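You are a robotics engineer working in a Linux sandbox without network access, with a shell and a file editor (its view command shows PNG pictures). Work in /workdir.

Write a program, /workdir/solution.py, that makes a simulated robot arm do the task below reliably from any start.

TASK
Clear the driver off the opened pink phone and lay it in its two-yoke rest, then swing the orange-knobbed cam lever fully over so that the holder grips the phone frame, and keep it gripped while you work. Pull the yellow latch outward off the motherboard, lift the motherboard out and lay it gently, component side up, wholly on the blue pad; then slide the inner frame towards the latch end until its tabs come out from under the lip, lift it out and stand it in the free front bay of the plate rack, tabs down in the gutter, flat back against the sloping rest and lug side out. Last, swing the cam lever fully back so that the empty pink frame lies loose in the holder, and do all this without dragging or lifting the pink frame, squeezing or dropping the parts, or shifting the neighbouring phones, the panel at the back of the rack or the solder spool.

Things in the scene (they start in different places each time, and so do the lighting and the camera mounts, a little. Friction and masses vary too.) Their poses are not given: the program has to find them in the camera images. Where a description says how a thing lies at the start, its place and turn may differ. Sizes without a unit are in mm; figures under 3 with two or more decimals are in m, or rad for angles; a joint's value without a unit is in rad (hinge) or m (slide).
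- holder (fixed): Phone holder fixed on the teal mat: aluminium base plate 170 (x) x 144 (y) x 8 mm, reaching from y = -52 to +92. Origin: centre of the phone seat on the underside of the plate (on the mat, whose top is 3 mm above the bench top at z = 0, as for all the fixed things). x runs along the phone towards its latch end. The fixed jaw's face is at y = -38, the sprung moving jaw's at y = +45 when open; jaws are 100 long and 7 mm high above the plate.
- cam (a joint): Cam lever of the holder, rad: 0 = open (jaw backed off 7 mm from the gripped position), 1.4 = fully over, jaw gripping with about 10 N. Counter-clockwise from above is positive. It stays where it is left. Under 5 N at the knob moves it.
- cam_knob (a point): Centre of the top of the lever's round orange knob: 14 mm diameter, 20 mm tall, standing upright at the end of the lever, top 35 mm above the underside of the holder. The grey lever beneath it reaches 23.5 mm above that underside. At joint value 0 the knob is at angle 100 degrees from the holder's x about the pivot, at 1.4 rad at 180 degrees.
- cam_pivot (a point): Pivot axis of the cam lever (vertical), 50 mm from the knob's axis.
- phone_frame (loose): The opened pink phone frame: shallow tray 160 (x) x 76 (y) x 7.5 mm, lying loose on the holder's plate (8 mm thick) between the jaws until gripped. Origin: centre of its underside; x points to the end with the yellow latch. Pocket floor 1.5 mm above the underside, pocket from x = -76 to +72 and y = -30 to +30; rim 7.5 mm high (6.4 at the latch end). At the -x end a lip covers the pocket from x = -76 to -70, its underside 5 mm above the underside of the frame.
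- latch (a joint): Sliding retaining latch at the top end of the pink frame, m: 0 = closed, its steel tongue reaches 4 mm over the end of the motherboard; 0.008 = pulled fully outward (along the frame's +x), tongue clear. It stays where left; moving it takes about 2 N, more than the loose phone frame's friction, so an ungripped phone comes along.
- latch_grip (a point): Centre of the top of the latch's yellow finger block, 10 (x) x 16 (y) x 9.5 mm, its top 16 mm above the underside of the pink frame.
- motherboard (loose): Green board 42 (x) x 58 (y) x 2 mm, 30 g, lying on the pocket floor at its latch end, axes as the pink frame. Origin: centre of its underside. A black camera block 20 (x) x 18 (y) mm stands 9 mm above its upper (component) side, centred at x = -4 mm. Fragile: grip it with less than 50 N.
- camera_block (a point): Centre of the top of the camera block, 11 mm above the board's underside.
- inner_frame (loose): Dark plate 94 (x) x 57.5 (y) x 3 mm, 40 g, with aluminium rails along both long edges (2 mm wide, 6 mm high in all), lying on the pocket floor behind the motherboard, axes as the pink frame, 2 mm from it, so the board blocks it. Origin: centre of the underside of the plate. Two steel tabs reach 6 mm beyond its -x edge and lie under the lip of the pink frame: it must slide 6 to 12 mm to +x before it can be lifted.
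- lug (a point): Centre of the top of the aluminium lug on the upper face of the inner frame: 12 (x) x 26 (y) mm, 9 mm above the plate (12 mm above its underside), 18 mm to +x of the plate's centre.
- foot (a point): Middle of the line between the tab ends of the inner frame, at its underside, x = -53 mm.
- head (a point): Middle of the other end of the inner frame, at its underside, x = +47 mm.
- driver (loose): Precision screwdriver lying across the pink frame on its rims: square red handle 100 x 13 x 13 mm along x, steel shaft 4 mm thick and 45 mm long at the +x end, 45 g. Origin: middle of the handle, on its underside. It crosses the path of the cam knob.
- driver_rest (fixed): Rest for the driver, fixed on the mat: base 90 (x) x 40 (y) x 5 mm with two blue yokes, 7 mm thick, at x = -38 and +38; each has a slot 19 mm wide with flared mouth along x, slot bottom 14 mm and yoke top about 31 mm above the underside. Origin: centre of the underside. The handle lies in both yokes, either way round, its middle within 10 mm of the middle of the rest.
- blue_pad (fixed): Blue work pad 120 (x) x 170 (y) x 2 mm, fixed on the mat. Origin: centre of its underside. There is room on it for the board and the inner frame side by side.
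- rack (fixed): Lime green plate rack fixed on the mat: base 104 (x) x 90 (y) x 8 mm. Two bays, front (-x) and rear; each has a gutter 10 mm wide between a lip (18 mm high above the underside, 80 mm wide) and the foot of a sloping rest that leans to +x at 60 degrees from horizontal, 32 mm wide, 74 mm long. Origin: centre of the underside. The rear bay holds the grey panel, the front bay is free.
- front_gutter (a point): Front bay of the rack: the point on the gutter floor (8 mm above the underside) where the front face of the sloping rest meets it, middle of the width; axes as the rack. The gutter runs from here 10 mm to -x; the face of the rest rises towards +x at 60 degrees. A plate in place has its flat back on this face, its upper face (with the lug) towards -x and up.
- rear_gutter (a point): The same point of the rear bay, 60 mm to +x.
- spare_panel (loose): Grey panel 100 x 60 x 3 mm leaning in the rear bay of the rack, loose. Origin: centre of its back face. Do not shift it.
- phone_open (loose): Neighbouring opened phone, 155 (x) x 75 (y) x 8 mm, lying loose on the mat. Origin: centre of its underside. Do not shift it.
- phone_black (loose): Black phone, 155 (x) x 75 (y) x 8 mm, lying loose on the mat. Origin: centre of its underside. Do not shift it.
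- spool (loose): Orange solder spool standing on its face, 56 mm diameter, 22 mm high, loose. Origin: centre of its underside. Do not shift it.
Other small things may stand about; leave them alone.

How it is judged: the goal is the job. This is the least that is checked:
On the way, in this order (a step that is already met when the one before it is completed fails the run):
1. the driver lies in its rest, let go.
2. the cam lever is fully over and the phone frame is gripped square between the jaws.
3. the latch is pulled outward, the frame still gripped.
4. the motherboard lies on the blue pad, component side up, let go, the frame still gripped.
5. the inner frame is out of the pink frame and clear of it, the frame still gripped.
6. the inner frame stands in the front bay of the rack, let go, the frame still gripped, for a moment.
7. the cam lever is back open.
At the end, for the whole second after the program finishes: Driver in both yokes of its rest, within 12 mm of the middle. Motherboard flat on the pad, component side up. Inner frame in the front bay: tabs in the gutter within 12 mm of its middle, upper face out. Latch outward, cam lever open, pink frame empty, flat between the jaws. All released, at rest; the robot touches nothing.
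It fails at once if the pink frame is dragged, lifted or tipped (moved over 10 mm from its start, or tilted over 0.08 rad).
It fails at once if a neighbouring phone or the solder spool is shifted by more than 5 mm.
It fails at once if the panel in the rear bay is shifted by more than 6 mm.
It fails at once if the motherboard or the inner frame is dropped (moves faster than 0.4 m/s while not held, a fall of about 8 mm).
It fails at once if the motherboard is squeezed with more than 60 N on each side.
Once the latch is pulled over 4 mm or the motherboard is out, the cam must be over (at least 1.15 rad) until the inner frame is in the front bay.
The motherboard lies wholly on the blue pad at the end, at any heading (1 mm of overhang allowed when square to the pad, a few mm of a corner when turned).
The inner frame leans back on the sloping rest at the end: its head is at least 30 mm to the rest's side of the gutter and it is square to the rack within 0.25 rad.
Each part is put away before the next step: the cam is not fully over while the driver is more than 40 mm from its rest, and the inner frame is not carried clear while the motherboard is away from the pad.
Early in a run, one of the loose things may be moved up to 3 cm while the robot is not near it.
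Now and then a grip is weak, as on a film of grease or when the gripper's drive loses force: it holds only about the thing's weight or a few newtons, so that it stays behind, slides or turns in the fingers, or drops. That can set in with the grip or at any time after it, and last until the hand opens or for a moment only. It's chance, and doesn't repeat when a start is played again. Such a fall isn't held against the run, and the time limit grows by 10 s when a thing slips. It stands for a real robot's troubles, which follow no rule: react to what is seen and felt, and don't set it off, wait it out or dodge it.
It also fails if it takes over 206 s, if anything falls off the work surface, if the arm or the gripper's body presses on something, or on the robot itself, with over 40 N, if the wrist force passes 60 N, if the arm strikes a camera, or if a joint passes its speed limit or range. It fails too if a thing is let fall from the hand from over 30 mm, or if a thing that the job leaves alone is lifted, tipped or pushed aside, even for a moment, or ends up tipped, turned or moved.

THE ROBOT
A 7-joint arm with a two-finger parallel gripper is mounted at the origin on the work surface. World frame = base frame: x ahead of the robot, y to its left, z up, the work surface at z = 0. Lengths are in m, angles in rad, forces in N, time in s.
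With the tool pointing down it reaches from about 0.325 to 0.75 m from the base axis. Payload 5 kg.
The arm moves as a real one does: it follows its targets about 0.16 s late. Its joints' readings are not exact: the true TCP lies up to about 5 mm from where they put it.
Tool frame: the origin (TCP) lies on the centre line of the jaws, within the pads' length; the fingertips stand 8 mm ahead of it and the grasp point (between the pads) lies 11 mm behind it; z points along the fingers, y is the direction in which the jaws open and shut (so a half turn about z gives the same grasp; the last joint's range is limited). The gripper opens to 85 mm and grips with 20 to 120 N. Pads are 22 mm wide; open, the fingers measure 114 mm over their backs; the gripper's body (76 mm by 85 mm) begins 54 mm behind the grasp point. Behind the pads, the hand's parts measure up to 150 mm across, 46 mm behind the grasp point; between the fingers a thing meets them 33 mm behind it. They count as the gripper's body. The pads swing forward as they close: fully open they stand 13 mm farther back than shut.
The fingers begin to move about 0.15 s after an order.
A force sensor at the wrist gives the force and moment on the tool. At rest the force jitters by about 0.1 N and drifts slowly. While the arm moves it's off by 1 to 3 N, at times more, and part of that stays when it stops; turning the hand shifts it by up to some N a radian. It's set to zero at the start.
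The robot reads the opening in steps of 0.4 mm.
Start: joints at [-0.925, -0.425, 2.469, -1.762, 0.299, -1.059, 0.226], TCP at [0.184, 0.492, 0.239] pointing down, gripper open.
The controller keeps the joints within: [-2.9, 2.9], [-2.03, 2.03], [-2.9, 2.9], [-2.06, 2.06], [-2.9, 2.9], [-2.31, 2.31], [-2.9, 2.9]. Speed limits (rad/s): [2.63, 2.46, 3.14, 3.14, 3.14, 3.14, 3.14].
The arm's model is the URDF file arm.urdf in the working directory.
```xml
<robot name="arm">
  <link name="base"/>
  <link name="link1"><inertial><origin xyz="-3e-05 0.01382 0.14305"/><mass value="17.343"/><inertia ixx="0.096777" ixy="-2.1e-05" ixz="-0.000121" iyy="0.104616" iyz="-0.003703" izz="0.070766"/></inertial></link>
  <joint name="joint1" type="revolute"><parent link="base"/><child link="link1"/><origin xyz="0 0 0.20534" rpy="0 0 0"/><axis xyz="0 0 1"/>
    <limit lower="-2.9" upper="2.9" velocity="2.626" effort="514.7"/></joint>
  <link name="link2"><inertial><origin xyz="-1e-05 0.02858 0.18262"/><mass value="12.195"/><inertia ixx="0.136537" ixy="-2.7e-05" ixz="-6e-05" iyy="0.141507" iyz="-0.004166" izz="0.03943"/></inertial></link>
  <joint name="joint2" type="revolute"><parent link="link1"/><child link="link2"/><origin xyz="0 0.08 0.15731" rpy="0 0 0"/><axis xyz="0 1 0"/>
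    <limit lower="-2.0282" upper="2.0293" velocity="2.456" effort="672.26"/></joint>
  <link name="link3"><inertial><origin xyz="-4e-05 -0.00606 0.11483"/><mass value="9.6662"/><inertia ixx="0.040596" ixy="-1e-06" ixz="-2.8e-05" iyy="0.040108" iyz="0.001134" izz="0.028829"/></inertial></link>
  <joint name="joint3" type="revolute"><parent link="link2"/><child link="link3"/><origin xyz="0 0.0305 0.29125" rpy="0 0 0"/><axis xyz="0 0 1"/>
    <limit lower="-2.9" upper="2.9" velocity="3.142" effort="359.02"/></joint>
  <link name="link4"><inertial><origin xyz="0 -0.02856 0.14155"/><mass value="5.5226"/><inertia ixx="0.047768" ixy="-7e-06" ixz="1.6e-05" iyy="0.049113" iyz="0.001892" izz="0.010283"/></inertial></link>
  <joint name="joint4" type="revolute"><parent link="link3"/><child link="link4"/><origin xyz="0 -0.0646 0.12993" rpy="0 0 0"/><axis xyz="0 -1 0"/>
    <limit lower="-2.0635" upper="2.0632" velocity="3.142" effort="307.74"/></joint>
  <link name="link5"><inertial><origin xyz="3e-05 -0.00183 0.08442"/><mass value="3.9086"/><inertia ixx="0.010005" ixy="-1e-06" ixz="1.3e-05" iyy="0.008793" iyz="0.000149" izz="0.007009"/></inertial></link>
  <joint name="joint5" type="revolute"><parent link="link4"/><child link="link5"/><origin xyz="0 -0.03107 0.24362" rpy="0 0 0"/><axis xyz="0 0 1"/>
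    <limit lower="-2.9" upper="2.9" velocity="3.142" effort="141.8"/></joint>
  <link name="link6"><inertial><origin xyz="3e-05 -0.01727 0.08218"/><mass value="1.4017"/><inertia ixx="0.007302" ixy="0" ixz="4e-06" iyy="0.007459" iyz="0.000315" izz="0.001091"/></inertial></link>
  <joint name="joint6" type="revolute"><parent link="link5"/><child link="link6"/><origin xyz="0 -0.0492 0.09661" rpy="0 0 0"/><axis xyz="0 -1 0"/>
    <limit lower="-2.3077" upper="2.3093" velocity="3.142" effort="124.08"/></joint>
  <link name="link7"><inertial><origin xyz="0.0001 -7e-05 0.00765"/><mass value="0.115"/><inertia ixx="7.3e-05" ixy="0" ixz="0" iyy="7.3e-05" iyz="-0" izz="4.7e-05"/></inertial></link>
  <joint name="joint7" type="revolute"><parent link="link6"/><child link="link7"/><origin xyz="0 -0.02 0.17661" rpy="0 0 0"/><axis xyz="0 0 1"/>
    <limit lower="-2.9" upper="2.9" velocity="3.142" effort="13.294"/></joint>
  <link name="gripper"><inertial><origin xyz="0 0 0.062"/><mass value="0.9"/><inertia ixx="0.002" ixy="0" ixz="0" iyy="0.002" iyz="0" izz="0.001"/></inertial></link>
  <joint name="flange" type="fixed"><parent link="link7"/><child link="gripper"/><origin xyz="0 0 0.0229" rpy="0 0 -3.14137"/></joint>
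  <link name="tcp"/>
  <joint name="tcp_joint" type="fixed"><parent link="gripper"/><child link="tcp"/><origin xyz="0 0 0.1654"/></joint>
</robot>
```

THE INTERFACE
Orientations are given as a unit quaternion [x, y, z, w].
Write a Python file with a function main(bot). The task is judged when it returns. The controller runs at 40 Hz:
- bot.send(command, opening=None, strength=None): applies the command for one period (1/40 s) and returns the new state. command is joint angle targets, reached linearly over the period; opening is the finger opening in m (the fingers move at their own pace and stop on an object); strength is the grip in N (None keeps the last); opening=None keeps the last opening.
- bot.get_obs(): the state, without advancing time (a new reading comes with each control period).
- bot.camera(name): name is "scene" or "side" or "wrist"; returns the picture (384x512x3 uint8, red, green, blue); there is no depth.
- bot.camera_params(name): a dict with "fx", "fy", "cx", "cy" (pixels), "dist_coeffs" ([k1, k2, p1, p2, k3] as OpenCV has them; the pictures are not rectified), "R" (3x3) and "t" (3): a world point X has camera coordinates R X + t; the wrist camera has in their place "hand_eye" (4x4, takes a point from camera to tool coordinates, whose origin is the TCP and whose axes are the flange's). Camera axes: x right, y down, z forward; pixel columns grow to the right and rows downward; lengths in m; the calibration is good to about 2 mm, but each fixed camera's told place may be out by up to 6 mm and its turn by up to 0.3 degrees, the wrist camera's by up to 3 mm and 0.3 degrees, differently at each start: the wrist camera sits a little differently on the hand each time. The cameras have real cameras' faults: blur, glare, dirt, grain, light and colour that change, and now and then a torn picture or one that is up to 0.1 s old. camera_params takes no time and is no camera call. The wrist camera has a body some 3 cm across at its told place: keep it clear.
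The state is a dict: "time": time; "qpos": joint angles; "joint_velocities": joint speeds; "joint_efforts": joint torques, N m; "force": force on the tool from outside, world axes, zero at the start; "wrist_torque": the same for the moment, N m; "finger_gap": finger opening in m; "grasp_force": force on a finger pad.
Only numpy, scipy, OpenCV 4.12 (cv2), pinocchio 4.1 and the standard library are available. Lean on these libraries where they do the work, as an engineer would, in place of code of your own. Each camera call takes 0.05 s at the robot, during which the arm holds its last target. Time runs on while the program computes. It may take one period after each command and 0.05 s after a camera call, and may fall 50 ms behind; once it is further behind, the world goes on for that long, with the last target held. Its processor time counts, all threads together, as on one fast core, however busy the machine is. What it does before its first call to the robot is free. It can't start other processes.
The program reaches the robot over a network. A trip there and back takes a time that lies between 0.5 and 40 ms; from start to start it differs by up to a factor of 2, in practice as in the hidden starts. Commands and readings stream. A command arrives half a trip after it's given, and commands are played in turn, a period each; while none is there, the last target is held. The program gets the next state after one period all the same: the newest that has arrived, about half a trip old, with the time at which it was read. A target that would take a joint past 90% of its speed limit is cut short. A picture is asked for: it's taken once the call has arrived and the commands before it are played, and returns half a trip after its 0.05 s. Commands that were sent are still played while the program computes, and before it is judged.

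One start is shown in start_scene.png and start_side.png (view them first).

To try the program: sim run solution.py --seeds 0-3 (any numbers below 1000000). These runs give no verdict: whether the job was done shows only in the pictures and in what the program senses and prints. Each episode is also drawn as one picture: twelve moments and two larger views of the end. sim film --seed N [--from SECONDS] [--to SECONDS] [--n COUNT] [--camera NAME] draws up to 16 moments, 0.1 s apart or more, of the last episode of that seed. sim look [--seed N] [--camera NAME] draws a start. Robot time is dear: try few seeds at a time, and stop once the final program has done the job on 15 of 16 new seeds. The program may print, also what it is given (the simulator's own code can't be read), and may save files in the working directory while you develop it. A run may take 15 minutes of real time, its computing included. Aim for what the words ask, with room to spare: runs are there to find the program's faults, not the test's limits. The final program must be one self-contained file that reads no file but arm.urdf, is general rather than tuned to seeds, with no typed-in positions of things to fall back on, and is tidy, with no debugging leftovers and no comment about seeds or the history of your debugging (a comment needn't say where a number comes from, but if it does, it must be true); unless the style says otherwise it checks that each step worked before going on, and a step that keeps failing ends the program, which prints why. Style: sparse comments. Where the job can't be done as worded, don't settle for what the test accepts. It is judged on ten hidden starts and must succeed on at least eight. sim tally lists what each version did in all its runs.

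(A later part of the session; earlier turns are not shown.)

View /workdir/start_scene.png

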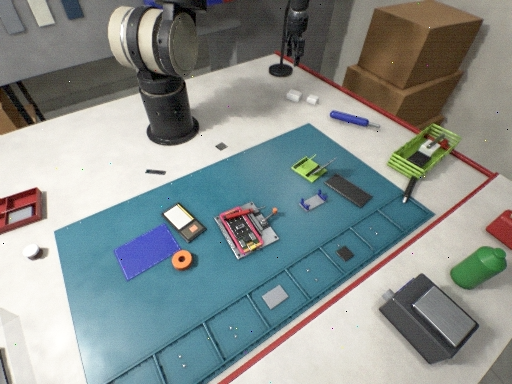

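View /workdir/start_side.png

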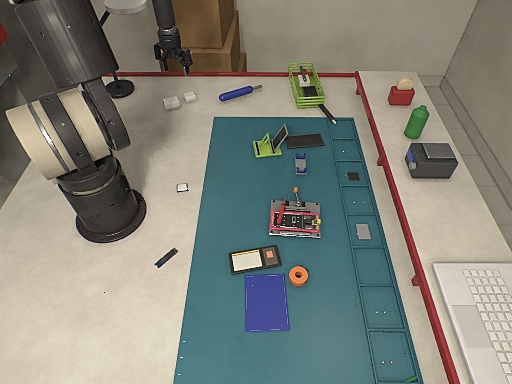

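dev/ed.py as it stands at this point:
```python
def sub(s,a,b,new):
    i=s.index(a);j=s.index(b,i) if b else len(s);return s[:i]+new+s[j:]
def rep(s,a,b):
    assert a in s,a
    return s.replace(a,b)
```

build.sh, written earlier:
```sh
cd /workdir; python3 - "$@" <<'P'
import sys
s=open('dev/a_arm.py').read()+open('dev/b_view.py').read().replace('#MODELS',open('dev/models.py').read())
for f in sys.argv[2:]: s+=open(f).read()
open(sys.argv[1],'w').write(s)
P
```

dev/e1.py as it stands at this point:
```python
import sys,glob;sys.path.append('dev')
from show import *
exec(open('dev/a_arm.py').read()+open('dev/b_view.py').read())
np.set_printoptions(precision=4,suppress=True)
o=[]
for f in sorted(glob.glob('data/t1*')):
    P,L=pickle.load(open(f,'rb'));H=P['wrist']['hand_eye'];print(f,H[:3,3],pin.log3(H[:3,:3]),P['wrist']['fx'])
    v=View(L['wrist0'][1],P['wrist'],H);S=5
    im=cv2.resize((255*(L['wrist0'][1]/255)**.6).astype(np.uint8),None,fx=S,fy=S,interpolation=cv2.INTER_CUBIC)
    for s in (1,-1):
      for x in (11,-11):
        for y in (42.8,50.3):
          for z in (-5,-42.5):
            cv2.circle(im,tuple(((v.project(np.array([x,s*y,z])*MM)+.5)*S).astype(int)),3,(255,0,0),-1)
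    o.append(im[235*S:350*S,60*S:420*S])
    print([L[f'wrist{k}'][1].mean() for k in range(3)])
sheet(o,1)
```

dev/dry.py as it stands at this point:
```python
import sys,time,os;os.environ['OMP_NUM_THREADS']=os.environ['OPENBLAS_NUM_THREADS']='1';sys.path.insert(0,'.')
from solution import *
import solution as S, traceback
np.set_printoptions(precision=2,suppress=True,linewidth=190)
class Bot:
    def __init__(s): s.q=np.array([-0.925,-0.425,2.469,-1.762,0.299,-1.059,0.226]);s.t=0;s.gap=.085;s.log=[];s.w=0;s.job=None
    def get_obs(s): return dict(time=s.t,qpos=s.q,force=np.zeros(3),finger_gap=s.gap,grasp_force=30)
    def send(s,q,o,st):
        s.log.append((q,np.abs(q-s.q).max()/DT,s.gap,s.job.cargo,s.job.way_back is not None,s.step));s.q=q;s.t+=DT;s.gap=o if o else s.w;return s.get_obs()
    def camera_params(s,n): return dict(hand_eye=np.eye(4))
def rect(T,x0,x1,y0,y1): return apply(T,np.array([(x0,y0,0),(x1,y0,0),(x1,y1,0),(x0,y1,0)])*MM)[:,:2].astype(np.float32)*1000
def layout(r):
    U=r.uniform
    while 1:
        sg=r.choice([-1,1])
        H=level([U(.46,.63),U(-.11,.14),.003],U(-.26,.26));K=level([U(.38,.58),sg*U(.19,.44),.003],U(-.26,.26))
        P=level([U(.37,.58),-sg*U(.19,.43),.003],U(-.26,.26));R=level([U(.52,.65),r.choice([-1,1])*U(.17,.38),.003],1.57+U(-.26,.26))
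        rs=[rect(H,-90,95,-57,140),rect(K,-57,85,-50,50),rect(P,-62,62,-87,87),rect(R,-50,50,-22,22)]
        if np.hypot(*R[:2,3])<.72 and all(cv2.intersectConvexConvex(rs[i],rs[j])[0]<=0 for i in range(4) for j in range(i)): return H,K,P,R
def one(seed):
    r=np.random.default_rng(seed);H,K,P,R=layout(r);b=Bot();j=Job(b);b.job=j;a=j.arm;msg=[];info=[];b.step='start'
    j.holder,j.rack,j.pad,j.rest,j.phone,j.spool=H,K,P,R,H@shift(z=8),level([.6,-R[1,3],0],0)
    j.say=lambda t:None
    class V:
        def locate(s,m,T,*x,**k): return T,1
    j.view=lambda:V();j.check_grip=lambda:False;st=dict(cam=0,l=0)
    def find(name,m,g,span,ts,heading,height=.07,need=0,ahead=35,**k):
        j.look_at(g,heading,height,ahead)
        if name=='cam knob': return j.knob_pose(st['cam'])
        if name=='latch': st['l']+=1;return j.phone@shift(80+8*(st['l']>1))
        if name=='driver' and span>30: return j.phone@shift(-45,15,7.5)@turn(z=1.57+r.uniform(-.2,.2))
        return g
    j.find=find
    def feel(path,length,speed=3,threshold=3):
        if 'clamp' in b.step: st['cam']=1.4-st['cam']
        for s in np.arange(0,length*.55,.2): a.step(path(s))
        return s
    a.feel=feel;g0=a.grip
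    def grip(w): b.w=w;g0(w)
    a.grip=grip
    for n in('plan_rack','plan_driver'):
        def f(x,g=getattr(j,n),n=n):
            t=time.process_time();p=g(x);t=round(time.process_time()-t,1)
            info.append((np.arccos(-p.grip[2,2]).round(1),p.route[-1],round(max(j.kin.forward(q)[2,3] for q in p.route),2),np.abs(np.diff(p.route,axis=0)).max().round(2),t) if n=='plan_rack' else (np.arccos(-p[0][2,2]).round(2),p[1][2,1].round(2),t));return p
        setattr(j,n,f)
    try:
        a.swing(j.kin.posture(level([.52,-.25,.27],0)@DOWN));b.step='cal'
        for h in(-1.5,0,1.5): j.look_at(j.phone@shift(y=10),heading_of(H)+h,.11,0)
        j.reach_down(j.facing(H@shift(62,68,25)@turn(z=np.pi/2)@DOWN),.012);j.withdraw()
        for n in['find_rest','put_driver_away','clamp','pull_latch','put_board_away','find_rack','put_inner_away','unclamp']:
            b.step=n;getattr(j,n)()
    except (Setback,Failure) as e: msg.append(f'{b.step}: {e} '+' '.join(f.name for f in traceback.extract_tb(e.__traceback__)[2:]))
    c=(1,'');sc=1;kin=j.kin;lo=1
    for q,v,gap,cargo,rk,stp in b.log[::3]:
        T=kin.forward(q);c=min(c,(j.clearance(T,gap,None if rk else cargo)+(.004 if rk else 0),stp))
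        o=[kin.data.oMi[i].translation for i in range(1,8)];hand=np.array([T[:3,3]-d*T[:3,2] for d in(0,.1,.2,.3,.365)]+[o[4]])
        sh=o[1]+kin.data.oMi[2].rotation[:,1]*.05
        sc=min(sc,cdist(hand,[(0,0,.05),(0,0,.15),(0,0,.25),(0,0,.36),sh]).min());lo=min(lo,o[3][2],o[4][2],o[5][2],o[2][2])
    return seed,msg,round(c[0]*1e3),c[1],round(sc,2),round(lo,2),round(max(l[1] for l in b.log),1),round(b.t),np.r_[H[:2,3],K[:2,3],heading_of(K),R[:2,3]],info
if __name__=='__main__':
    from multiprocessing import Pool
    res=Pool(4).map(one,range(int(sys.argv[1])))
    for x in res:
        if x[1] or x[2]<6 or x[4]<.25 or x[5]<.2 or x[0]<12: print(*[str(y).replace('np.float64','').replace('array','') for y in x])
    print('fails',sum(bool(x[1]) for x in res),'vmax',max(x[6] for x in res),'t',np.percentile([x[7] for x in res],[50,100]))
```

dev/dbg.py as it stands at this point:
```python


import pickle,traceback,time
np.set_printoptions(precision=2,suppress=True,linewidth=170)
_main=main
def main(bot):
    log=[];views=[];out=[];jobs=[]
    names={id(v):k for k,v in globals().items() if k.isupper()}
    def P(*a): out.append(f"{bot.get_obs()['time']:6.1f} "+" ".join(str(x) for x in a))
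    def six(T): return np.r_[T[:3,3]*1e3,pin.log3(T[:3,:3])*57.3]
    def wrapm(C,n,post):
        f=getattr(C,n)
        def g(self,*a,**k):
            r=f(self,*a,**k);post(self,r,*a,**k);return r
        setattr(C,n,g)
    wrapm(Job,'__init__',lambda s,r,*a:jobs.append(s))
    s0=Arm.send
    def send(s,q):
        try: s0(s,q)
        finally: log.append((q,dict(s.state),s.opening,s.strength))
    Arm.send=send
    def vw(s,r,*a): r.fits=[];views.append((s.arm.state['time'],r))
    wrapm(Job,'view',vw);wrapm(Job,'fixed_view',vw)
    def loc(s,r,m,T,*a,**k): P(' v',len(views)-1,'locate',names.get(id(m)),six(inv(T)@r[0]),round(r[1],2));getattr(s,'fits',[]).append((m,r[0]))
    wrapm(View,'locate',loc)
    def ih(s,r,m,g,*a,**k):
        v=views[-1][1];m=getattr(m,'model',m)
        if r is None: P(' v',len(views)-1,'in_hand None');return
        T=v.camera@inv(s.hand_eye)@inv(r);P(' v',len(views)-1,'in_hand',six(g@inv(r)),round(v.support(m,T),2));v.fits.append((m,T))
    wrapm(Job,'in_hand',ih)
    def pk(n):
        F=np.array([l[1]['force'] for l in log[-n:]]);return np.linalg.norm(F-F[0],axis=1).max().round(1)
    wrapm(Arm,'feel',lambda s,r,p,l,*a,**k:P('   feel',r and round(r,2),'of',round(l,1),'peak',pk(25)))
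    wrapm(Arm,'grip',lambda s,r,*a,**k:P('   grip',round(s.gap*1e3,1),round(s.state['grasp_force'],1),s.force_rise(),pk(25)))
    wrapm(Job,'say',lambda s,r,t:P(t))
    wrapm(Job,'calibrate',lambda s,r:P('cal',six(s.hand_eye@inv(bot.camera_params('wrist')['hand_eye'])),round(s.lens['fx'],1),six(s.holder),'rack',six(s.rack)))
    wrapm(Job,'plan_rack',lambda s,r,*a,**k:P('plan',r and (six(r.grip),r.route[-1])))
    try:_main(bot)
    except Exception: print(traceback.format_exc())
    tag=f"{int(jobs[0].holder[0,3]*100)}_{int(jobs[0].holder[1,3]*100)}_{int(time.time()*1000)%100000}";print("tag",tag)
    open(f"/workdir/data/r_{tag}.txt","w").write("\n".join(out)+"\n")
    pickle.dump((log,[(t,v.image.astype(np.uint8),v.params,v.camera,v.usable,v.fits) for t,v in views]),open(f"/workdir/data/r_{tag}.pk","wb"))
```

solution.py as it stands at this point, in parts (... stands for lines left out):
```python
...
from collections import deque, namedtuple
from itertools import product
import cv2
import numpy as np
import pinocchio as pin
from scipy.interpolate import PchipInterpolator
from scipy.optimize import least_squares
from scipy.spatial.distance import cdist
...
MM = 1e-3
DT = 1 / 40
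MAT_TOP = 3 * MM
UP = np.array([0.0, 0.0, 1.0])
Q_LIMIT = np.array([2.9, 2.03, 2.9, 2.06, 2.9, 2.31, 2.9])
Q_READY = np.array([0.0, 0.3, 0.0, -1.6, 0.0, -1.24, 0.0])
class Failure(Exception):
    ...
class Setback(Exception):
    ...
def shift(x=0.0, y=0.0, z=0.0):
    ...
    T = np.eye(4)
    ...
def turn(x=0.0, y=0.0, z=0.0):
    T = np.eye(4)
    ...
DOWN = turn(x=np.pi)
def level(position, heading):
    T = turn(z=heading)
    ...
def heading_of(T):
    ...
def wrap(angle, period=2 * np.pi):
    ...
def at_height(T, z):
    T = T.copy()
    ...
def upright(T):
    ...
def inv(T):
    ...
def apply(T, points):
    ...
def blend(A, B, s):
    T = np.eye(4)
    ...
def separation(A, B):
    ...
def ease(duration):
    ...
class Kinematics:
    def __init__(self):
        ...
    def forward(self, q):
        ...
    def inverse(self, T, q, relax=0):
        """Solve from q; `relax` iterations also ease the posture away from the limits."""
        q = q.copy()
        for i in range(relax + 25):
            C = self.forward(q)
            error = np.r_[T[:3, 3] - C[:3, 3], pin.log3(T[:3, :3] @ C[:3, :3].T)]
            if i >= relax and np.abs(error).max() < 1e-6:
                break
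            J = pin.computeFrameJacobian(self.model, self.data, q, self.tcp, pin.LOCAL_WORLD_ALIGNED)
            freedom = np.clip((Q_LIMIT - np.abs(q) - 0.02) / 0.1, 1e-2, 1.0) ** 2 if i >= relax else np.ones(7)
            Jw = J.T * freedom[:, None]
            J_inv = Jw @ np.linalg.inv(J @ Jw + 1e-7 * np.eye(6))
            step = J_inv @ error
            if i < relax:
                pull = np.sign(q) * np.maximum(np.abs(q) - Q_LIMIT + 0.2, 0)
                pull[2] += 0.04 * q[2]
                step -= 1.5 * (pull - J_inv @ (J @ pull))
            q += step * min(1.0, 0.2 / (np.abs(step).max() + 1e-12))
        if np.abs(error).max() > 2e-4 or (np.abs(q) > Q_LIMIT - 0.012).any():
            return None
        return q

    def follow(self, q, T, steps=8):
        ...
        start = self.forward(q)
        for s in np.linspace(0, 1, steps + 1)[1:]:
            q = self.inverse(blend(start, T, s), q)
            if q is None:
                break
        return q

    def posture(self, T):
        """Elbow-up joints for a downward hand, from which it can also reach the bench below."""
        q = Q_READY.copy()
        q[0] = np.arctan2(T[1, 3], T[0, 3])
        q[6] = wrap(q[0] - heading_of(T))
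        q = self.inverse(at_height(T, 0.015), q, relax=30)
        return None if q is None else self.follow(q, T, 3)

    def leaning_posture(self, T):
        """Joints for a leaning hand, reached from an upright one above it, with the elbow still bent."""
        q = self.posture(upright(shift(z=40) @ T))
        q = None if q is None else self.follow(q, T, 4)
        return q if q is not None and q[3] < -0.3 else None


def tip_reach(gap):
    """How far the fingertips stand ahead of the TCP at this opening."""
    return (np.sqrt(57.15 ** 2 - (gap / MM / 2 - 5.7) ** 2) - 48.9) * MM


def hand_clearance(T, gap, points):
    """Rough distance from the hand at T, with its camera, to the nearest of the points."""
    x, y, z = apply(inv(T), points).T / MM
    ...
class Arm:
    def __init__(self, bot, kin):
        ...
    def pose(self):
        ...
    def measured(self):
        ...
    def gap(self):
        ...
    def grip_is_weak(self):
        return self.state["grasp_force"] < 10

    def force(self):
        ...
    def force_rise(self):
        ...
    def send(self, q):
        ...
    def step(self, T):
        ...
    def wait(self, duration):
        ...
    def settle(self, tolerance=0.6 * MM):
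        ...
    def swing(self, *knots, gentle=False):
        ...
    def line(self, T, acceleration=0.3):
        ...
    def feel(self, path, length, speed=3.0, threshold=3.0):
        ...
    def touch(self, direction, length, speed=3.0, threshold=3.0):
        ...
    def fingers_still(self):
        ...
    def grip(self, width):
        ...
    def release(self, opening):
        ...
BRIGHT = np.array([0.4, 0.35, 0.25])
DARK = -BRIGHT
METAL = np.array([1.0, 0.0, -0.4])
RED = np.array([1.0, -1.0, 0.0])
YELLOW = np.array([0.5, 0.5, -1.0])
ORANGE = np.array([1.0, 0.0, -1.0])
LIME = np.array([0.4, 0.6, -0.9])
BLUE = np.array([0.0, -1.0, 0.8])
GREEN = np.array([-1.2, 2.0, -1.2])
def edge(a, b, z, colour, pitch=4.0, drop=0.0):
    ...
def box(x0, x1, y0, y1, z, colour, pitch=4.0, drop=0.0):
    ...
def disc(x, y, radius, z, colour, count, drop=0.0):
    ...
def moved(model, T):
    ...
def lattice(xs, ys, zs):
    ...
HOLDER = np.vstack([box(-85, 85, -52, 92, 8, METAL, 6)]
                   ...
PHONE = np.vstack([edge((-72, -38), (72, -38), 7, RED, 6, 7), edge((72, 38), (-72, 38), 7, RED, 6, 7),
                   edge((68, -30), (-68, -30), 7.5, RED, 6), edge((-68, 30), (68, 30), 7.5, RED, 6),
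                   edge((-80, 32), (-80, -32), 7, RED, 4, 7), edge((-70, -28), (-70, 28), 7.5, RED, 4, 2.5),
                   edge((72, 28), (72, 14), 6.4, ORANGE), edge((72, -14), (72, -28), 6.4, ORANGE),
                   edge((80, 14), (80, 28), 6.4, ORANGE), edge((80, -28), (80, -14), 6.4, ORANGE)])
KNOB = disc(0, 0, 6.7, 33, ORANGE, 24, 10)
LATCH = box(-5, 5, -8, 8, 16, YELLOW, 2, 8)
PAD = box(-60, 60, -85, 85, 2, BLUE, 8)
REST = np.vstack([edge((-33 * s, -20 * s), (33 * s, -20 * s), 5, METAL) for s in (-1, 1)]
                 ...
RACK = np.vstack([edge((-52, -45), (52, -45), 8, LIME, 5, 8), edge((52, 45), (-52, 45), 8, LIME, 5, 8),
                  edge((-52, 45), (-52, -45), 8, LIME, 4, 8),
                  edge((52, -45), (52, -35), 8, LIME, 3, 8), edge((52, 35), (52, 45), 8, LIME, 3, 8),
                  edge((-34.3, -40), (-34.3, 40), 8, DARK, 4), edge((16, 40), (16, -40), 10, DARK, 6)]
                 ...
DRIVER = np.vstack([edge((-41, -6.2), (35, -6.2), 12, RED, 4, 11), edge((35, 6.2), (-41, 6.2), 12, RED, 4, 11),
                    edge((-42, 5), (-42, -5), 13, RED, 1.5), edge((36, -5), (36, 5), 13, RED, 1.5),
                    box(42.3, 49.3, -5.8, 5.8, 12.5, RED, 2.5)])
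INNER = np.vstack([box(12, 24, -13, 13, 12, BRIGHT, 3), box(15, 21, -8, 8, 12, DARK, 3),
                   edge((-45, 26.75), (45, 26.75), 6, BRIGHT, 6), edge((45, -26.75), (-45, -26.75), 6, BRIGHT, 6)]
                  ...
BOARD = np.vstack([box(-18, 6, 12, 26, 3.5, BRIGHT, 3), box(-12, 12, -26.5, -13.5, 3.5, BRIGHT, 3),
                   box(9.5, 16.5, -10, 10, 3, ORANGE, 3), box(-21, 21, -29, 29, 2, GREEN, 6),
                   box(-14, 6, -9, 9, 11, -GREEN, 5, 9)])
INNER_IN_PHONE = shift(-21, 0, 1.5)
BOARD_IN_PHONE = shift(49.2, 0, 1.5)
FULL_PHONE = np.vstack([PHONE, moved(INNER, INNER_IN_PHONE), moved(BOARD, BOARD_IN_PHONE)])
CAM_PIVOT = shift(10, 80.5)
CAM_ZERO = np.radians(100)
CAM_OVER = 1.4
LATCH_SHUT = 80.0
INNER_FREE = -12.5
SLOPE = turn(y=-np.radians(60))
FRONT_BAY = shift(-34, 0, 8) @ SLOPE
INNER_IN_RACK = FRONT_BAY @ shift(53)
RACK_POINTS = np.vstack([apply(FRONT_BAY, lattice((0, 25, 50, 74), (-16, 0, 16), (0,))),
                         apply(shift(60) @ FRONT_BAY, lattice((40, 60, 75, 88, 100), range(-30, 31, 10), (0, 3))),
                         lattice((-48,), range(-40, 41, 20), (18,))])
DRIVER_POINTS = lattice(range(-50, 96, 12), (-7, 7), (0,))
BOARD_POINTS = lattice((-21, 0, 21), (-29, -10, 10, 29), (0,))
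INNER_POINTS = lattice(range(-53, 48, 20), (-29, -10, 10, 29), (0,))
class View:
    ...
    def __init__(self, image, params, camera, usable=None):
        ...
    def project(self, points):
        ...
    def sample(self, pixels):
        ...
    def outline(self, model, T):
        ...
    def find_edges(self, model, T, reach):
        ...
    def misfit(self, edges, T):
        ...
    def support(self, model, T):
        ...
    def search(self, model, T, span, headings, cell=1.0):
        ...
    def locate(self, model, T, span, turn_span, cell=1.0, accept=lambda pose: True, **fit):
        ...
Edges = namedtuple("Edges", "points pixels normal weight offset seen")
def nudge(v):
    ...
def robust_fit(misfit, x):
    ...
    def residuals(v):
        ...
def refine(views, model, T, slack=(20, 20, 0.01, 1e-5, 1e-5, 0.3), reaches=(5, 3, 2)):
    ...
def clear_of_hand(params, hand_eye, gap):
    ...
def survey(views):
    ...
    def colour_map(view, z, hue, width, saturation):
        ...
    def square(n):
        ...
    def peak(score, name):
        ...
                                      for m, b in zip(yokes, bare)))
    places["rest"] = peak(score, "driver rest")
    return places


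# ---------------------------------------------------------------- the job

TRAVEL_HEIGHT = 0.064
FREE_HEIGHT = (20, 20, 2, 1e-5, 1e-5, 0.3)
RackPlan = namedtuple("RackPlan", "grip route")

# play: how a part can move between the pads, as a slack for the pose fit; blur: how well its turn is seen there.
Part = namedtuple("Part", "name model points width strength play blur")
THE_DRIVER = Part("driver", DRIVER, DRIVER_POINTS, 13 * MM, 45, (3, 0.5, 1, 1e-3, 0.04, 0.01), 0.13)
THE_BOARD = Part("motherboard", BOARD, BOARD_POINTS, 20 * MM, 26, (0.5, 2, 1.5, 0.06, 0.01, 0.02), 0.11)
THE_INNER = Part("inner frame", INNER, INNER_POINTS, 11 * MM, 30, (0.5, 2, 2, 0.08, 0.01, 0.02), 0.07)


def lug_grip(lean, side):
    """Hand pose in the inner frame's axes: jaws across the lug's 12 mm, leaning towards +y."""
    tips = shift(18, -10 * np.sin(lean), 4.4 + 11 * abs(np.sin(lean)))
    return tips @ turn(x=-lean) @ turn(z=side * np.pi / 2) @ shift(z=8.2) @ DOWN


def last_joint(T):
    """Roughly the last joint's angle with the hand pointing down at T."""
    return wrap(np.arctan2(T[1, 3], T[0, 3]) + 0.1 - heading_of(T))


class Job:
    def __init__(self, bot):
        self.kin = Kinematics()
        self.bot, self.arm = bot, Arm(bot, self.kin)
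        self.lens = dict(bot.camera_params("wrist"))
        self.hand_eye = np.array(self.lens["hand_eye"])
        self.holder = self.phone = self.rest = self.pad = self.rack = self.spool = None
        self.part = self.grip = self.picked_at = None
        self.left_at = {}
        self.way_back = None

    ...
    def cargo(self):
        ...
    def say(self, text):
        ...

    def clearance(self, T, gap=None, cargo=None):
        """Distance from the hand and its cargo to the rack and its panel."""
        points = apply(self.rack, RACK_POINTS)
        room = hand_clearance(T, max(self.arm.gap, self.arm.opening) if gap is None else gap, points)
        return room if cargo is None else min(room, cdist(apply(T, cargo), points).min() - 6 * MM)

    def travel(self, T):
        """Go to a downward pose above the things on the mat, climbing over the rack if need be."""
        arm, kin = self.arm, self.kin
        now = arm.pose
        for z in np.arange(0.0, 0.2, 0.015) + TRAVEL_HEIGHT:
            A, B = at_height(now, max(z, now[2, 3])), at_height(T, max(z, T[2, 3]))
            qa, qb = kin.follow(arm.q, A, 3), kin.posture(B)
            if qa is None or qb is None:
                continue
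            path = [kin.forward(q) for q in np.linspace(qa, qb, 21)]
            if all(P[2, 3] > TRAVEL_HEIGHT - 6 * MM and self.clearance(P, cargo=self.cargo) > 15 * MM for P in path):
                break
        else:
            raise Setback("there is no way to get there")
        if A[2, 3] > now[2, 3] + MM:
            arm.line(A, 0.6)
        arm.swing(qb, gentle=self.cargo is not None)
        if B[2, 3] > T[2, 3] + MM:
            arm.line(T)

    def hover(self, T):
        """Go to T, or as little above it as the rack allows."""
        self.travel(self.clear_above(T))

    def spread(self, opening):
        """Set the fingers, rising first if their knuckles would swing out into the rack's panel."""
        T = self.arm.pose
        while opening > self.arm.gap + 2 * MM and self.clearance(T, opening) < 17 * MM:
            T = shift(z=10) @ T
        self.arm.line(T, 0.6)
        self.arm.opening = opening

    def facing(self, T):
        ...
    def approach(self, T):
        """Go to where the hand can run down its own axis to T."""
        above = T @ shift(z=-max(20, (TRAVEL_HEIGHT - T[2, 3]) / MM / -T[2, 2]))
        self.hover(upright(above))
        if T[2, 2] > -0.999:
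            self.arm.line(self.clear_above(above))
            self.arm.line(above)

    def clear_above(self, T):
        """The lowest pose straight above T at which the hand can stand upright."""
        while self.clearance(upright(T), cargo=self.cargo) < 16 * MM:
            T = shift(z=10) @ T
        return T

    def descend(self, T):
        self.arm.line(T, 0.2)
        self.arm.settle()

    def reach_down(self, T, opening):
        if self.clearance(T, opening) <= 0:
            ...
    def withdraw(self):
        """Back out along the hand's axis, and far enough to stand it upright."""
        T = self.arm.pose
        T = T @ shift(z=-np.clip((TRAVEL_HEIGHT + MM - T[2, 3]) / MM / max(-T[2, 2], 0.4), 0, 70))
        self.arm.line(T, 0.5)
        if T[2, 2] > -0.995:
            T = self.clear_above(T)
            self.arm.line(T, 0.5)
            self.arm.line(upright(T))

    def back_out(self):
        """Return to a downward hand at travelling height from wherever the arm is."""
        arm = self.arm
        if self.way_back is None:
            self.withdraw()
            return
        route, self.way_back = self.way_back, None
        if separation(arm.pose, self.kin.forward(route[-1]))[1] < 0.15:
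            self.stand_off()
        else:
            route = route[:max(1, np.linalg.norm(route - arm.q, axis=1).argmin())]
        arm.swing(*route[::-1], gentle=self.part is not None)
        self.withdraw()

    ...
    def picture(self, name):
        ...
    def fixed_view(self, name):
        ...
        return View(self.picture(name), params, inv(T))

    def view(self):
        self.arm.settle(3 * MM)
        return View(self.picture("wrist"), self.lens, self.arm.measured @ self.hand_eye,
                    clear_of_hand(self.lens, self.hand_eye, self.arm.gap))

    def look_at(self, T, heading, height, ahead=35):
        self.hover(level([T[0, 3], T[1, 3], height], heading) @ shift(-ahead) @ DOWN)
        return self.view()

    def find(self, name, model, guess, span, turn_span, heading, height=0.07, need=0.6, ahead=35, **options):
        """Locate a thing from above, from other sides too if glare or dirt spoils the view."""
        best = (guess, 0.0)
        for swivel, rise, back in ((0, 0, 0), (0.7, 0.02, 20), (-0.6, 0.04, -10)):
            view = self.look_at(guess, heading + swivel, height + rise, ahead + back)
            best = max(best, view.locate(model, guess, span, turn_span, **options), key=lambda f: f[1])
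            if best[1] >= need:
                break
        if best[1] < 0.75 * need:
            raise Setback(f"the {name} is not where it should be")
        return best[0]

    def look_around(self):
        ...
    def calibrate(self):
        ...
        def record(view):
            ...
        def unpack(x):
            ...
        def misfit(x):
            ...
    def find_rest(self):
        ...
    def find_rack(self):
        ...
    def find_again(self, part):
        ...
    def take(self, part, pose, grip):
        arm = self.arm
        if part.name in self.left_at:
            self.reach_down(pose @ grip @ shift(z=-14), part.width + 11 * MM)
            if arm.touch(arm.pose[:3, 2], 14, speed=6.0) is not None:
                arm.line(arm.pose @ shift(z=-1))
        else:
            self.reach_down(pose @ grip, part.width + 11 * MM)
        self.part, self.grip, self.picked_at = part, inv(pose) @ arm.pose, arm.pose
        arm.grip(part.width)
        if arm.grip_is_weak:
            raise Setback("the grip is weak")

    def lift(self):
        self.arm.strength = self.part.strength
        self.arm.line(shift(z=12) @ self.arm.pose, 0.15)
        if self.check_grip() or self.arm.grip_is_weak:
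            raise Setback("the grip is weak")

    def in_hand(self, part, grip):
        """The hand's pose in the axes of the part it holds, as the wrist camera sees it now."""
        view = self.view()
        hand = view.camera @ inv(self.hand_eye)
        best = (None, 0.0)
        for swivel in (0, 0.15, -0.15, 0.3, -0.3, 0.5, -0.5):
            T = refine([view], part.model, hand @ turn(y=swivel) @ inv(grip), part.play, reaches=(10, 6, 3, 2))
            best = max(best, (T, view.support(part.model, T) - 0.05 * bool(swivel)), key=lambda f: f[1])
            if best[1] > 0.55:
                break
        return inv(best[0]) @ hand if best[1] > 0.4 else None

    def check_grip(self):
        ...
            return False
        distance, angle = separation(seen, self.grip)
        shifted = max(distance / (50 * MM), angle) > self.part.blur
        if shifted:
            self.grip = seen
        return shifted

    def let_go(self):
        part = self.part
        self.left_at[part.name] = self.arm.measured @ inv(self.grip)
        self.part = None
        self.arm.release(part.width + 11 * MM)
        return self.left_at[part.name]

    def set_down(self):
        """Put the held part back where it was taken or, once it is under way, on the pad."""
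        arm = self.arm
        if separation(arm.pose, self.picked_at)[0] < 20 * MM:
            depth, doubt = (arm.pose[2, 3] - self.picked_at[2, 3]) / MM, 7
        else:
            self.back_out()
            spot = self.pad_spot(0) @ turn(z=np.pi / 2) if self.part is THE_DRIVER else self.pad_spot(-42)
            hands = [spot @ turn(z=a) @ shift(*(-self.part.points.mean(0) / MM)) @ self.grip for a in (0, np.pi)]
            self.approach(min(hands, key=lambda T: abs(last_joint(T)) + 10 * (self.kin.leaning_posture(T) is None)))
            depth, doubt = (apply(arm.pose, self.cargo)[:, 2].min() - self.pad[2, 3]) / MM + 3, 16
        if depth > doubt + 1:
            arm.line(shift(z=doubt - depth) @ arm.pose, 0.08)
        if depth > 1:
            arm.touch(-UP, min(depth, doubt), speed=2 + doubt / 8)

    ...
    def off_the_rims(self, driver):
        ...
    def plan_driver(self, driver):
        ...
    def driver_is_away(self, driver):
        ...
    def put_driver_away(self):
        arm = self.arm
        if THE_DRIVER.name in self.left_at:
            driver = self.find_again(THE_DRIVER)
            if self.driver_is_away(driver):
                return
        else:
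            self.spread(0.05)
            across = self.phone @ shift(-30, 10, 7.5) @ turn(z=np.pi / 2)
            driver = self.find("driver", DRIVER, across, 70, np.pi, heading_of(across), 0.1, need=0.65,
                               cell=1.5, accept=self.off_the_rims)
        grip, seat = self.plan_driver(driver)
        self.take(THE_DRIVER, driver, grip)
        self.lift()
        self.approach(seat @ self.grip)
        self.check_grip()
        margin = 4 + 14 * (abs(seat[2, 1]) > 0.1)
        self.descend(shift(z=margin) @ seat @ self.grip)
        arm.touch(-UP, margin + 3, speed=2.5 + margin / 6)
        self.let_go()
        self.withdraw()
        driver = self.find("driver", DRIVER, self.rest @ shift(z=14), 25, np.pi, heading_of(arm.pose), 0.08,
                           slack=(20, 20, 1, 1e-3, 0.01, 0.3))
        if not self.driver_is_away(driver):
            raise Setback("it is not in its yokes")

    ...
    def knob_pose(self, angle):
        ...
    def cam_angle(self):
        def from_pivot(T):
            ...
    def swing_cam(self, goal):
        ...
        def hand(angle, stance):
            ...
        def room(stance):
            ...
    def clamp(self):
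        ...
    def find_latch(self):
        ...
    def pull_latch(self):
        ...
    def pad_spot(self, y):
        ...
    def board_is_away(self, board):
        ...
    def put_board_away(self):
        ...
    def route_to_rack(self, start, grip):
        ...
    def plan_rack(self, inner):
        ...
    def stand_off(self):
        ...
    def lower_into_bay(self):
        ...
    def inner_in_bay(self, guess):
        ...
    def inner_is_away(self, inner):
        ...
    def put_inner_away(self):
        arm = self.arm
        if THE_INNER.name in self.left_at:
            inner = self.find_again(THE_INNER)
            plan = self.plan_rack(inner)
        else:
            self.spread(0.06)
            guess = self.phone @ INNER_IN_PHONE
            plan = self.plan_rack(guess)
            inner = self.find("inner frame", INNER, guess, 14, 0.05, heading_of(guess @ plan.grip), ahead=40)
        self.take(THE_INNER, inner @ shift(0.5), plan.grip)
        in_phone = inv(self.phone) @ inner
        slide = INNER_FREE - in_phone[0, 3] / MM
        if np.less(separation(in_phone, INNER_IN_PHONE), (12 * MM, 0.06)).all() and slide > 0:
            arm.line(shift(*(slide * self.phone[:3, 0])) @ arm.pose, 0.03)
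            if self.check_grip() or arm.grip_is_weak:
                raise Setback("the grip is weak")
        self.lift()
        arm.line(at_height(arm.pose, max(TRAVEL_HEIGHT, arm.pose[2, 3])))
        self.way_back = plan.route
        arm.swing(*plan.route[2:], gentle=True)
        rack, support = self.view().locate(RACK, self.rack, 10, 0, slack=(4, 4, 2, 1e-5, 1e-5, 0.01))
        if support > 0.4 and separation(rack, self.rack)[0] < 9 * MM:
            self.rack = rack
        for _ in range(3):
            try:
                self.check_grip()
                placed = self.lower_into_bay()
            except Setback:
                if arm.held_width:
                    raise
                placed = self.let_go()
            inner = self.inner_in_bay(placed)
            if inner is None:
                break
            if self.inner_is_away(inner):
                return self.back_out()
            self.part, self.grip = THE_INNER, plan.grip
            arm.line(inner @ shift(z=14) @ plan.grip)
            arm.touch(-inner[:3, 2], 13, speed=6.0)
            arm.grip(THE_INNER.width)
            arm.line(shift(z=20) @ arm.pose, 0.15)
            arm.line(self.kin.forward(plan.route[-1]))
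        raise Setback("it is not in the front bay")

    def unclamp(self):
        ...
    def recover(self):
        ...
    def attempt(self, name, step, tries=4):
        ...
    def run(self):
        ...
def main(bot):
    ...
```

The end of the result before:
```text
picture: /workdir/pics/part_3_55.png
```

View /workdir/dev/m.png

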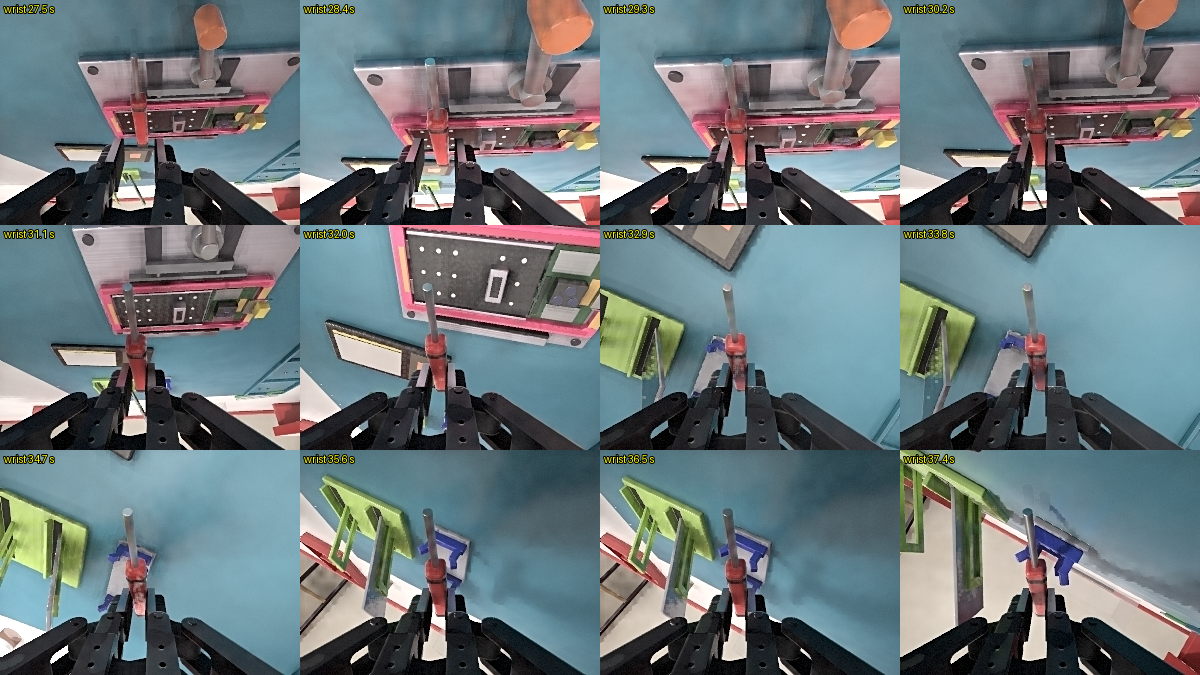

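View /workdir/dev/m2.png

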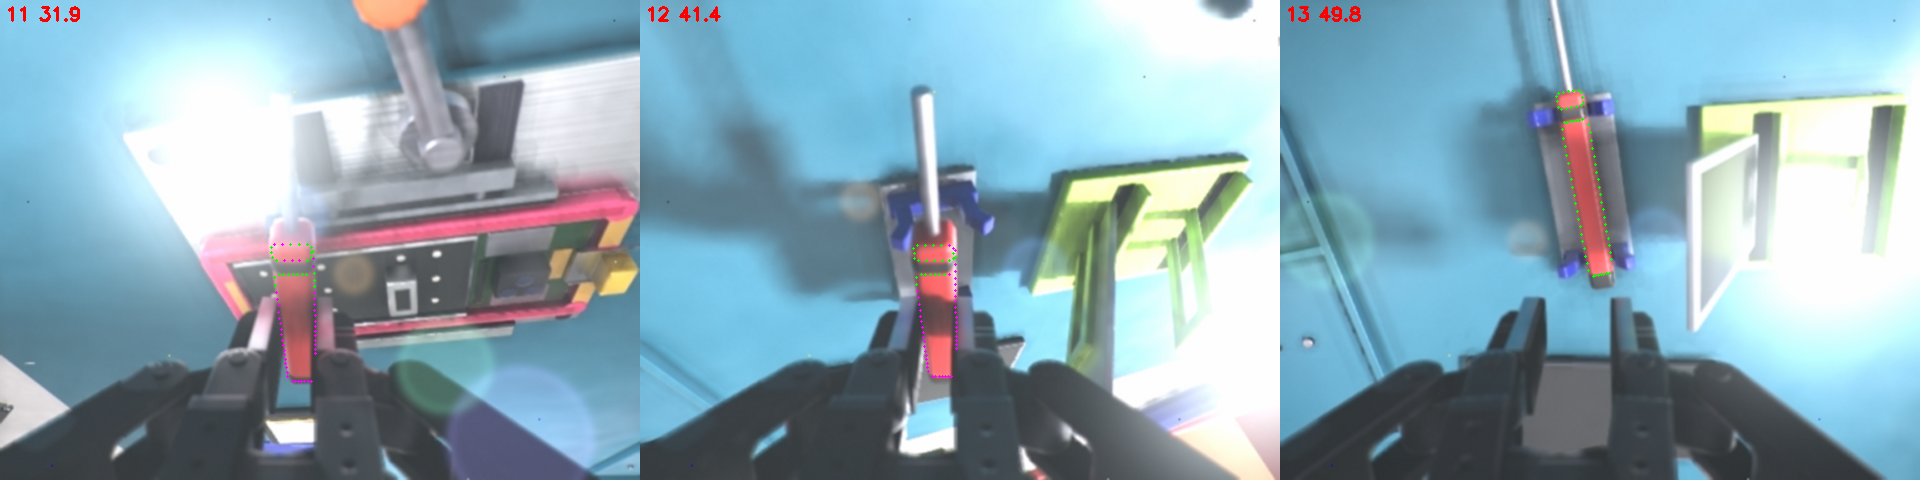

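```bash
cd /workdir; python3 - <<'E'
import sys,re;sys.path.append('dev')
from ed import *
s=open('dev/a_arm.py').read()
s=rep(s,'''        if np.abs(error).max() > 2e-4 or (np.abs(q) > Q_LIMIT - 0.012).any():
            return None''','''        lowest = min(self.data.oMi[joint].translation[2] for joint in range(3, 7))
        if np.abs(error).max() > 2e-4 or (np.abs(q) > Q_LIMIT - 0.012).any() or lowest < LOWEST_JOINT:
            return None''')
s=rep(s,"Q_READY =","LOWEST_JOINT = 0.17\nQ_READY =")
s=sub(s,"    def posture(","\n\ndef tip_reach",'''    def posture(self, T):
        """Joints for a hand pointing about downward, elbow up and bent, from which it can also reach the bench."""
        q = Q_READY.copy()
        q[0] = np.arctan2(T[1, 3], T[0, 3])
        q[6] = last_joint(T)
        q = self.inverse(at_height(upright(T), 0.015), q, relax=30)
        q = None if q is None else self.follow(q, T, 4)
        return q if q is not None and q[3] < -0.25 else None


def last_joint(T):
    """Roughly the last joint's angle with the hand pointing down at T."""
    return wrap(np.arctan2(T[1, 3], T[0, 3]) + 0.1 - heading_of(T))
''')
s=rep(s,'["grasp_force"] < 10','["grasp_force"] < 0.6 * self.strength')
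open('dev/a_arm.py','w').write(s)
s=open('dev/c_job.py').read()
s=sub(s,"def last_joint","class Job","").replace("leaning_posture","posture")
s=sub(s,"    def travel(","    def spread(",'''    def is_clear(self, T, spare=0.0):
        """Whether the hand and its cargo at T are clear of the rack and above all else on the mat."""
        cargo = self.cargo
        lowest = T[2, 3] - 14 * MM if cargo is None else apply(T, cargo)[:, 2].min()
        return lowest > 43 * MM + spare and self.clearance(T, cargo=cargo) > 12 * MM + spare

    def clear_above(self, T):
        while not self.is_clear(T, 4 * MM):
            T = shift(z=5) @ T
        return T

    def travel(self, T):
        """Go to T, or as little above it as is clear, climbing over the rack if need be."""
        arm, kin = self.arm, self.kin
        now, T = self.clear_above(arm.pose), self.clear_above(T)
        for z in np.arange(0.0, 0.2, 0.012) + min(now[2, 3], T[2, 3]):
            A, B = at_height(now, max(z, now[2, 3])), at_height(T, max(z, T[2, 3]))
            qa, qb = kin.follow(arm.q, A, 3), kin.posture(B)
            if qa is None or qb is None:
                break
            if all(self.is_clear(kin.forward(q)) for q in np.linspace(qa, qb, 31)):
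                arm.line(A, 0.5)
                arm.swing(qb, gentle=self.cargo is not None)
                arm.line(T)
                return
        raise Setback("there is no way to get there")

''')
s=sub(s,"        self.hover(upright(above))","    def descend(",'''        self.travel(above)
        if T[2, 2] > -0.999:
            self.arm.line(above)

''').replace("self.hover(","self.travel(")
s=sub(s,'''        """Back out along the hand's axis''',"\n    def back_out",'''        """Back out along the hand's axis to travelling height."""
        T = self.arm.pose
        self.arm.line(T @ shift(z=-np.clip((TRAVEL_HEIGHT - T[2, 3]) / MM / max(-T[2, 2], 0.4), 0, 70)), 0.5)
''')
s=sub(s,"    def look_at(","    def find(",'''    def look_at(self, T, heading, height, ahead=35):
        """A view from above, with T `ahead` mm to the camera's side of the fingers, as far as the arm reaches."""
        hand = level([T[0, 3], T[1, 3], height], heading)
        joint = last_joint(hand)
        hand = hand @ turn(z=joint - np.clip(joint, -2.6, 2.6)) @ shift(-ahead) @ DOWN
        radius = np.hypot(*hand[:2, 3])
        hand[:2, 3] *= np.clip(radius, 0.38, 0.73 - 0.2 * height) / radius
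        self.travel(hand)
        return self.view()

''')
s=sub(s,"        self.part, self.grip, self.picked_at = part","    def lift(",'''        self.hold(part, inv(pose) @ arm.pose)

    def hold(self, part, grip):
        self.part, self.grip, self.picked_at = part, grip, self.arm.pose
        self.arm.grip(part.width)
        self.held_edges = self.cross_edges(self.view())
        if self.arm.grip_is_weak:
            raise Setback("the grip is weak")

''')
s=sub(s,"    def in_hand(","    def let_go(",'''    def cross_edges(self, view):
        """Picture offsets of the held part's edges that run across the way it could slide, NaN if unseen."""
        edges = view.find_edges(self.part.model, view.camera @ inv(self.hand_eye) @ inv(self.grip), 6)
        return np.where((edges.weight > 0.8) & (np.abs(edges.normal[:, 1]) > 0.7), edges.offset, np.nan)

    def in_hand(self, view):
        """The hand's pose in the axes of the part it holds, if the view shows that clearly."""
        model, hand = self.part.model, view.camera @ inv(self.hand_eye)
        fits = [refine([view], model, hand @ turn(y=swivel) @ inv(self.grip), self.part.play, reaches=(10, 6, 3, 2))
                for swivel in (0, 0.12, -0.12, 0.25, -0.25, 0.38, -0.38)]
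        best = max(fits, key=lambda T: view.support(model, T))
        needed = max(0.45, view.support(model, hand @ inv(self.grip)) + 0.1)
        return inv(best) @ hand if view.support(model, best) > needed else None

    def check_grip(self, view=None):
        """Whether the part has moved in the fingers; a moderate move that is seen clearly is allowed for."""
        view = view or self.view()
        unmoved = np.abs(self.cross_edges(view) - self.held_edges) < 2.5
        if unmoved.sum() >= 0.3 * np.isfinite(self.held_edges).sum() - 1:
            return False
        seen = self.in_hand(view)
        if seen is not None and seen[2, 2] < -0.66:
            self.grip = seen
            self.held_edges = self.cross_edges(view)
        return True

''')
s=rep(s,"self.part = self.grip = self.picked_at = None","self.part = self.grip = self.picked_at = self.held_edges = None")
s=rep(s,"; blur: how well its turn is seen there","").replace(" play blur"," play").replace("), 0.13)\nTHE","))\nTHE").replace("), 0.11)\nTHE","))\nTHE").replace("0.02), 0.07)","0.02))")
s=rep(s,'''        self.check_grip()
        margin = 4 + 14 * (abs(seat[2, 1]) > 0.1)''','''        margin = 18 if self.check_grip() or abs(seat[2, 1]) > 0.1 else 4''')
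s=rep(s,'''        self.check_grip()
        self.descend(shift(z=5) @ spot @ self.grip)
        arm.touch(-UP, 11,''','''        margin = 14 if self.check_grip() else 5
        self.descend(shift(z=margin) @ spot @ self.grip)
        arm.touch(-UP, margin + 5,''')
s=rep(s,'''            self.part, self.grip = THE_INNER, plan.grip
''','')
s=rep(s,"            arm.grip(THE_INNER.width)\n","            self.hold(THE_INNER, inv(inner) @ arm.pose)\n")
s=rep(s,"TRAVEL_HEIGHT = 0.064","TRAVEL_HEIGHT = 0.066")
open('dev/c_job.py','w').write(s)
s=open('dev/dry.py').read()
s=rep(s,"j.check_grip=lambda:False","j.check_grip=lambda *a:False;j.cross_edges=lambda v:0");open('dev/dry.py','w').write(s)
s=open('dev/dbg.py').read()
s=sub(s,"    def ih(","    def pk(",'''    def ih(s,r,v):
        if r is None: P(' v',len(views)-1,'in_hand None');return
        T=v.camera@inv(s.hand_eye)@inv(r);m=s.part.model;P(' v',len(views)-1,'in_hand',six(s.grip@inv(r)),round(v.support(m,T),2));v.fits.append((m,T))
    wrapm(Job,'in_hand',ih)
    wrapm(Job,'cross_edges',lambda s,r,v:P(' v',len(views)-1,'cross',np.isfinite(r).sum(),(np.abs(r-s.held_edges)<2.5).sum() if s.held_edges is not None and len(r)==len(s.held_edges) else '',round(s.arm.state['grasp_force'])))
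''')
s=s.replace("except Exception: print","except BaseException: print")
s=rep(s,'''print("tag",tag)''','''print("tag",tag,"weak",sorted({int(l[1]['time']) for i,l in enumerate(log) if i>30 and all(m[2]==0 for m in log[i-16:i+1]) and l[1]['grasp_force']<.5*min(l[3],log[i-4][3])}))''')
open('dev/dbg.py','w').write(s)
E
sh dev/build.sh solution.py dev/c_job.py; python3 dev/dry.py 400 | cut -c1-200 | tail -n +11
```

```text
10 [] 10 put_inner_away 0.38 0.26 1.9 80 [ 0.6  -0.02  0.49 -0.24 -0.09  0.61 -0.28] [((0.55), (0.0), 0.1), ((0.4), ([-1.19,  0.87,  0.07, -1.89,  1.41, -1.06, -0.91]), (0.12), (0.19), 0.3)]
11 [] 8 put_inner_away 0.35 0.27 1.9 81 [ 0.54  0.04  0.41 -0.42 -0.22  0.57 -0.28] [((0.0), (0.0), 0.0), ((0.0), ([-1.31,  0.87, -0.13, -1.94,  1.79, -1.04, -1.17]), (0.12), (0.31), 0.2)]
330 ['put_driver_away: there is no way to get there approach travel'] 15 put_driver_away 0.41 0.34 1.9 17 [ 0.48 -0.11  0.49 -0.26 -0.23  0.6  -0.31] [((0.55), (0.13), 0.4)]
fails 1 vmax 1.9 t [78. 87.]
```

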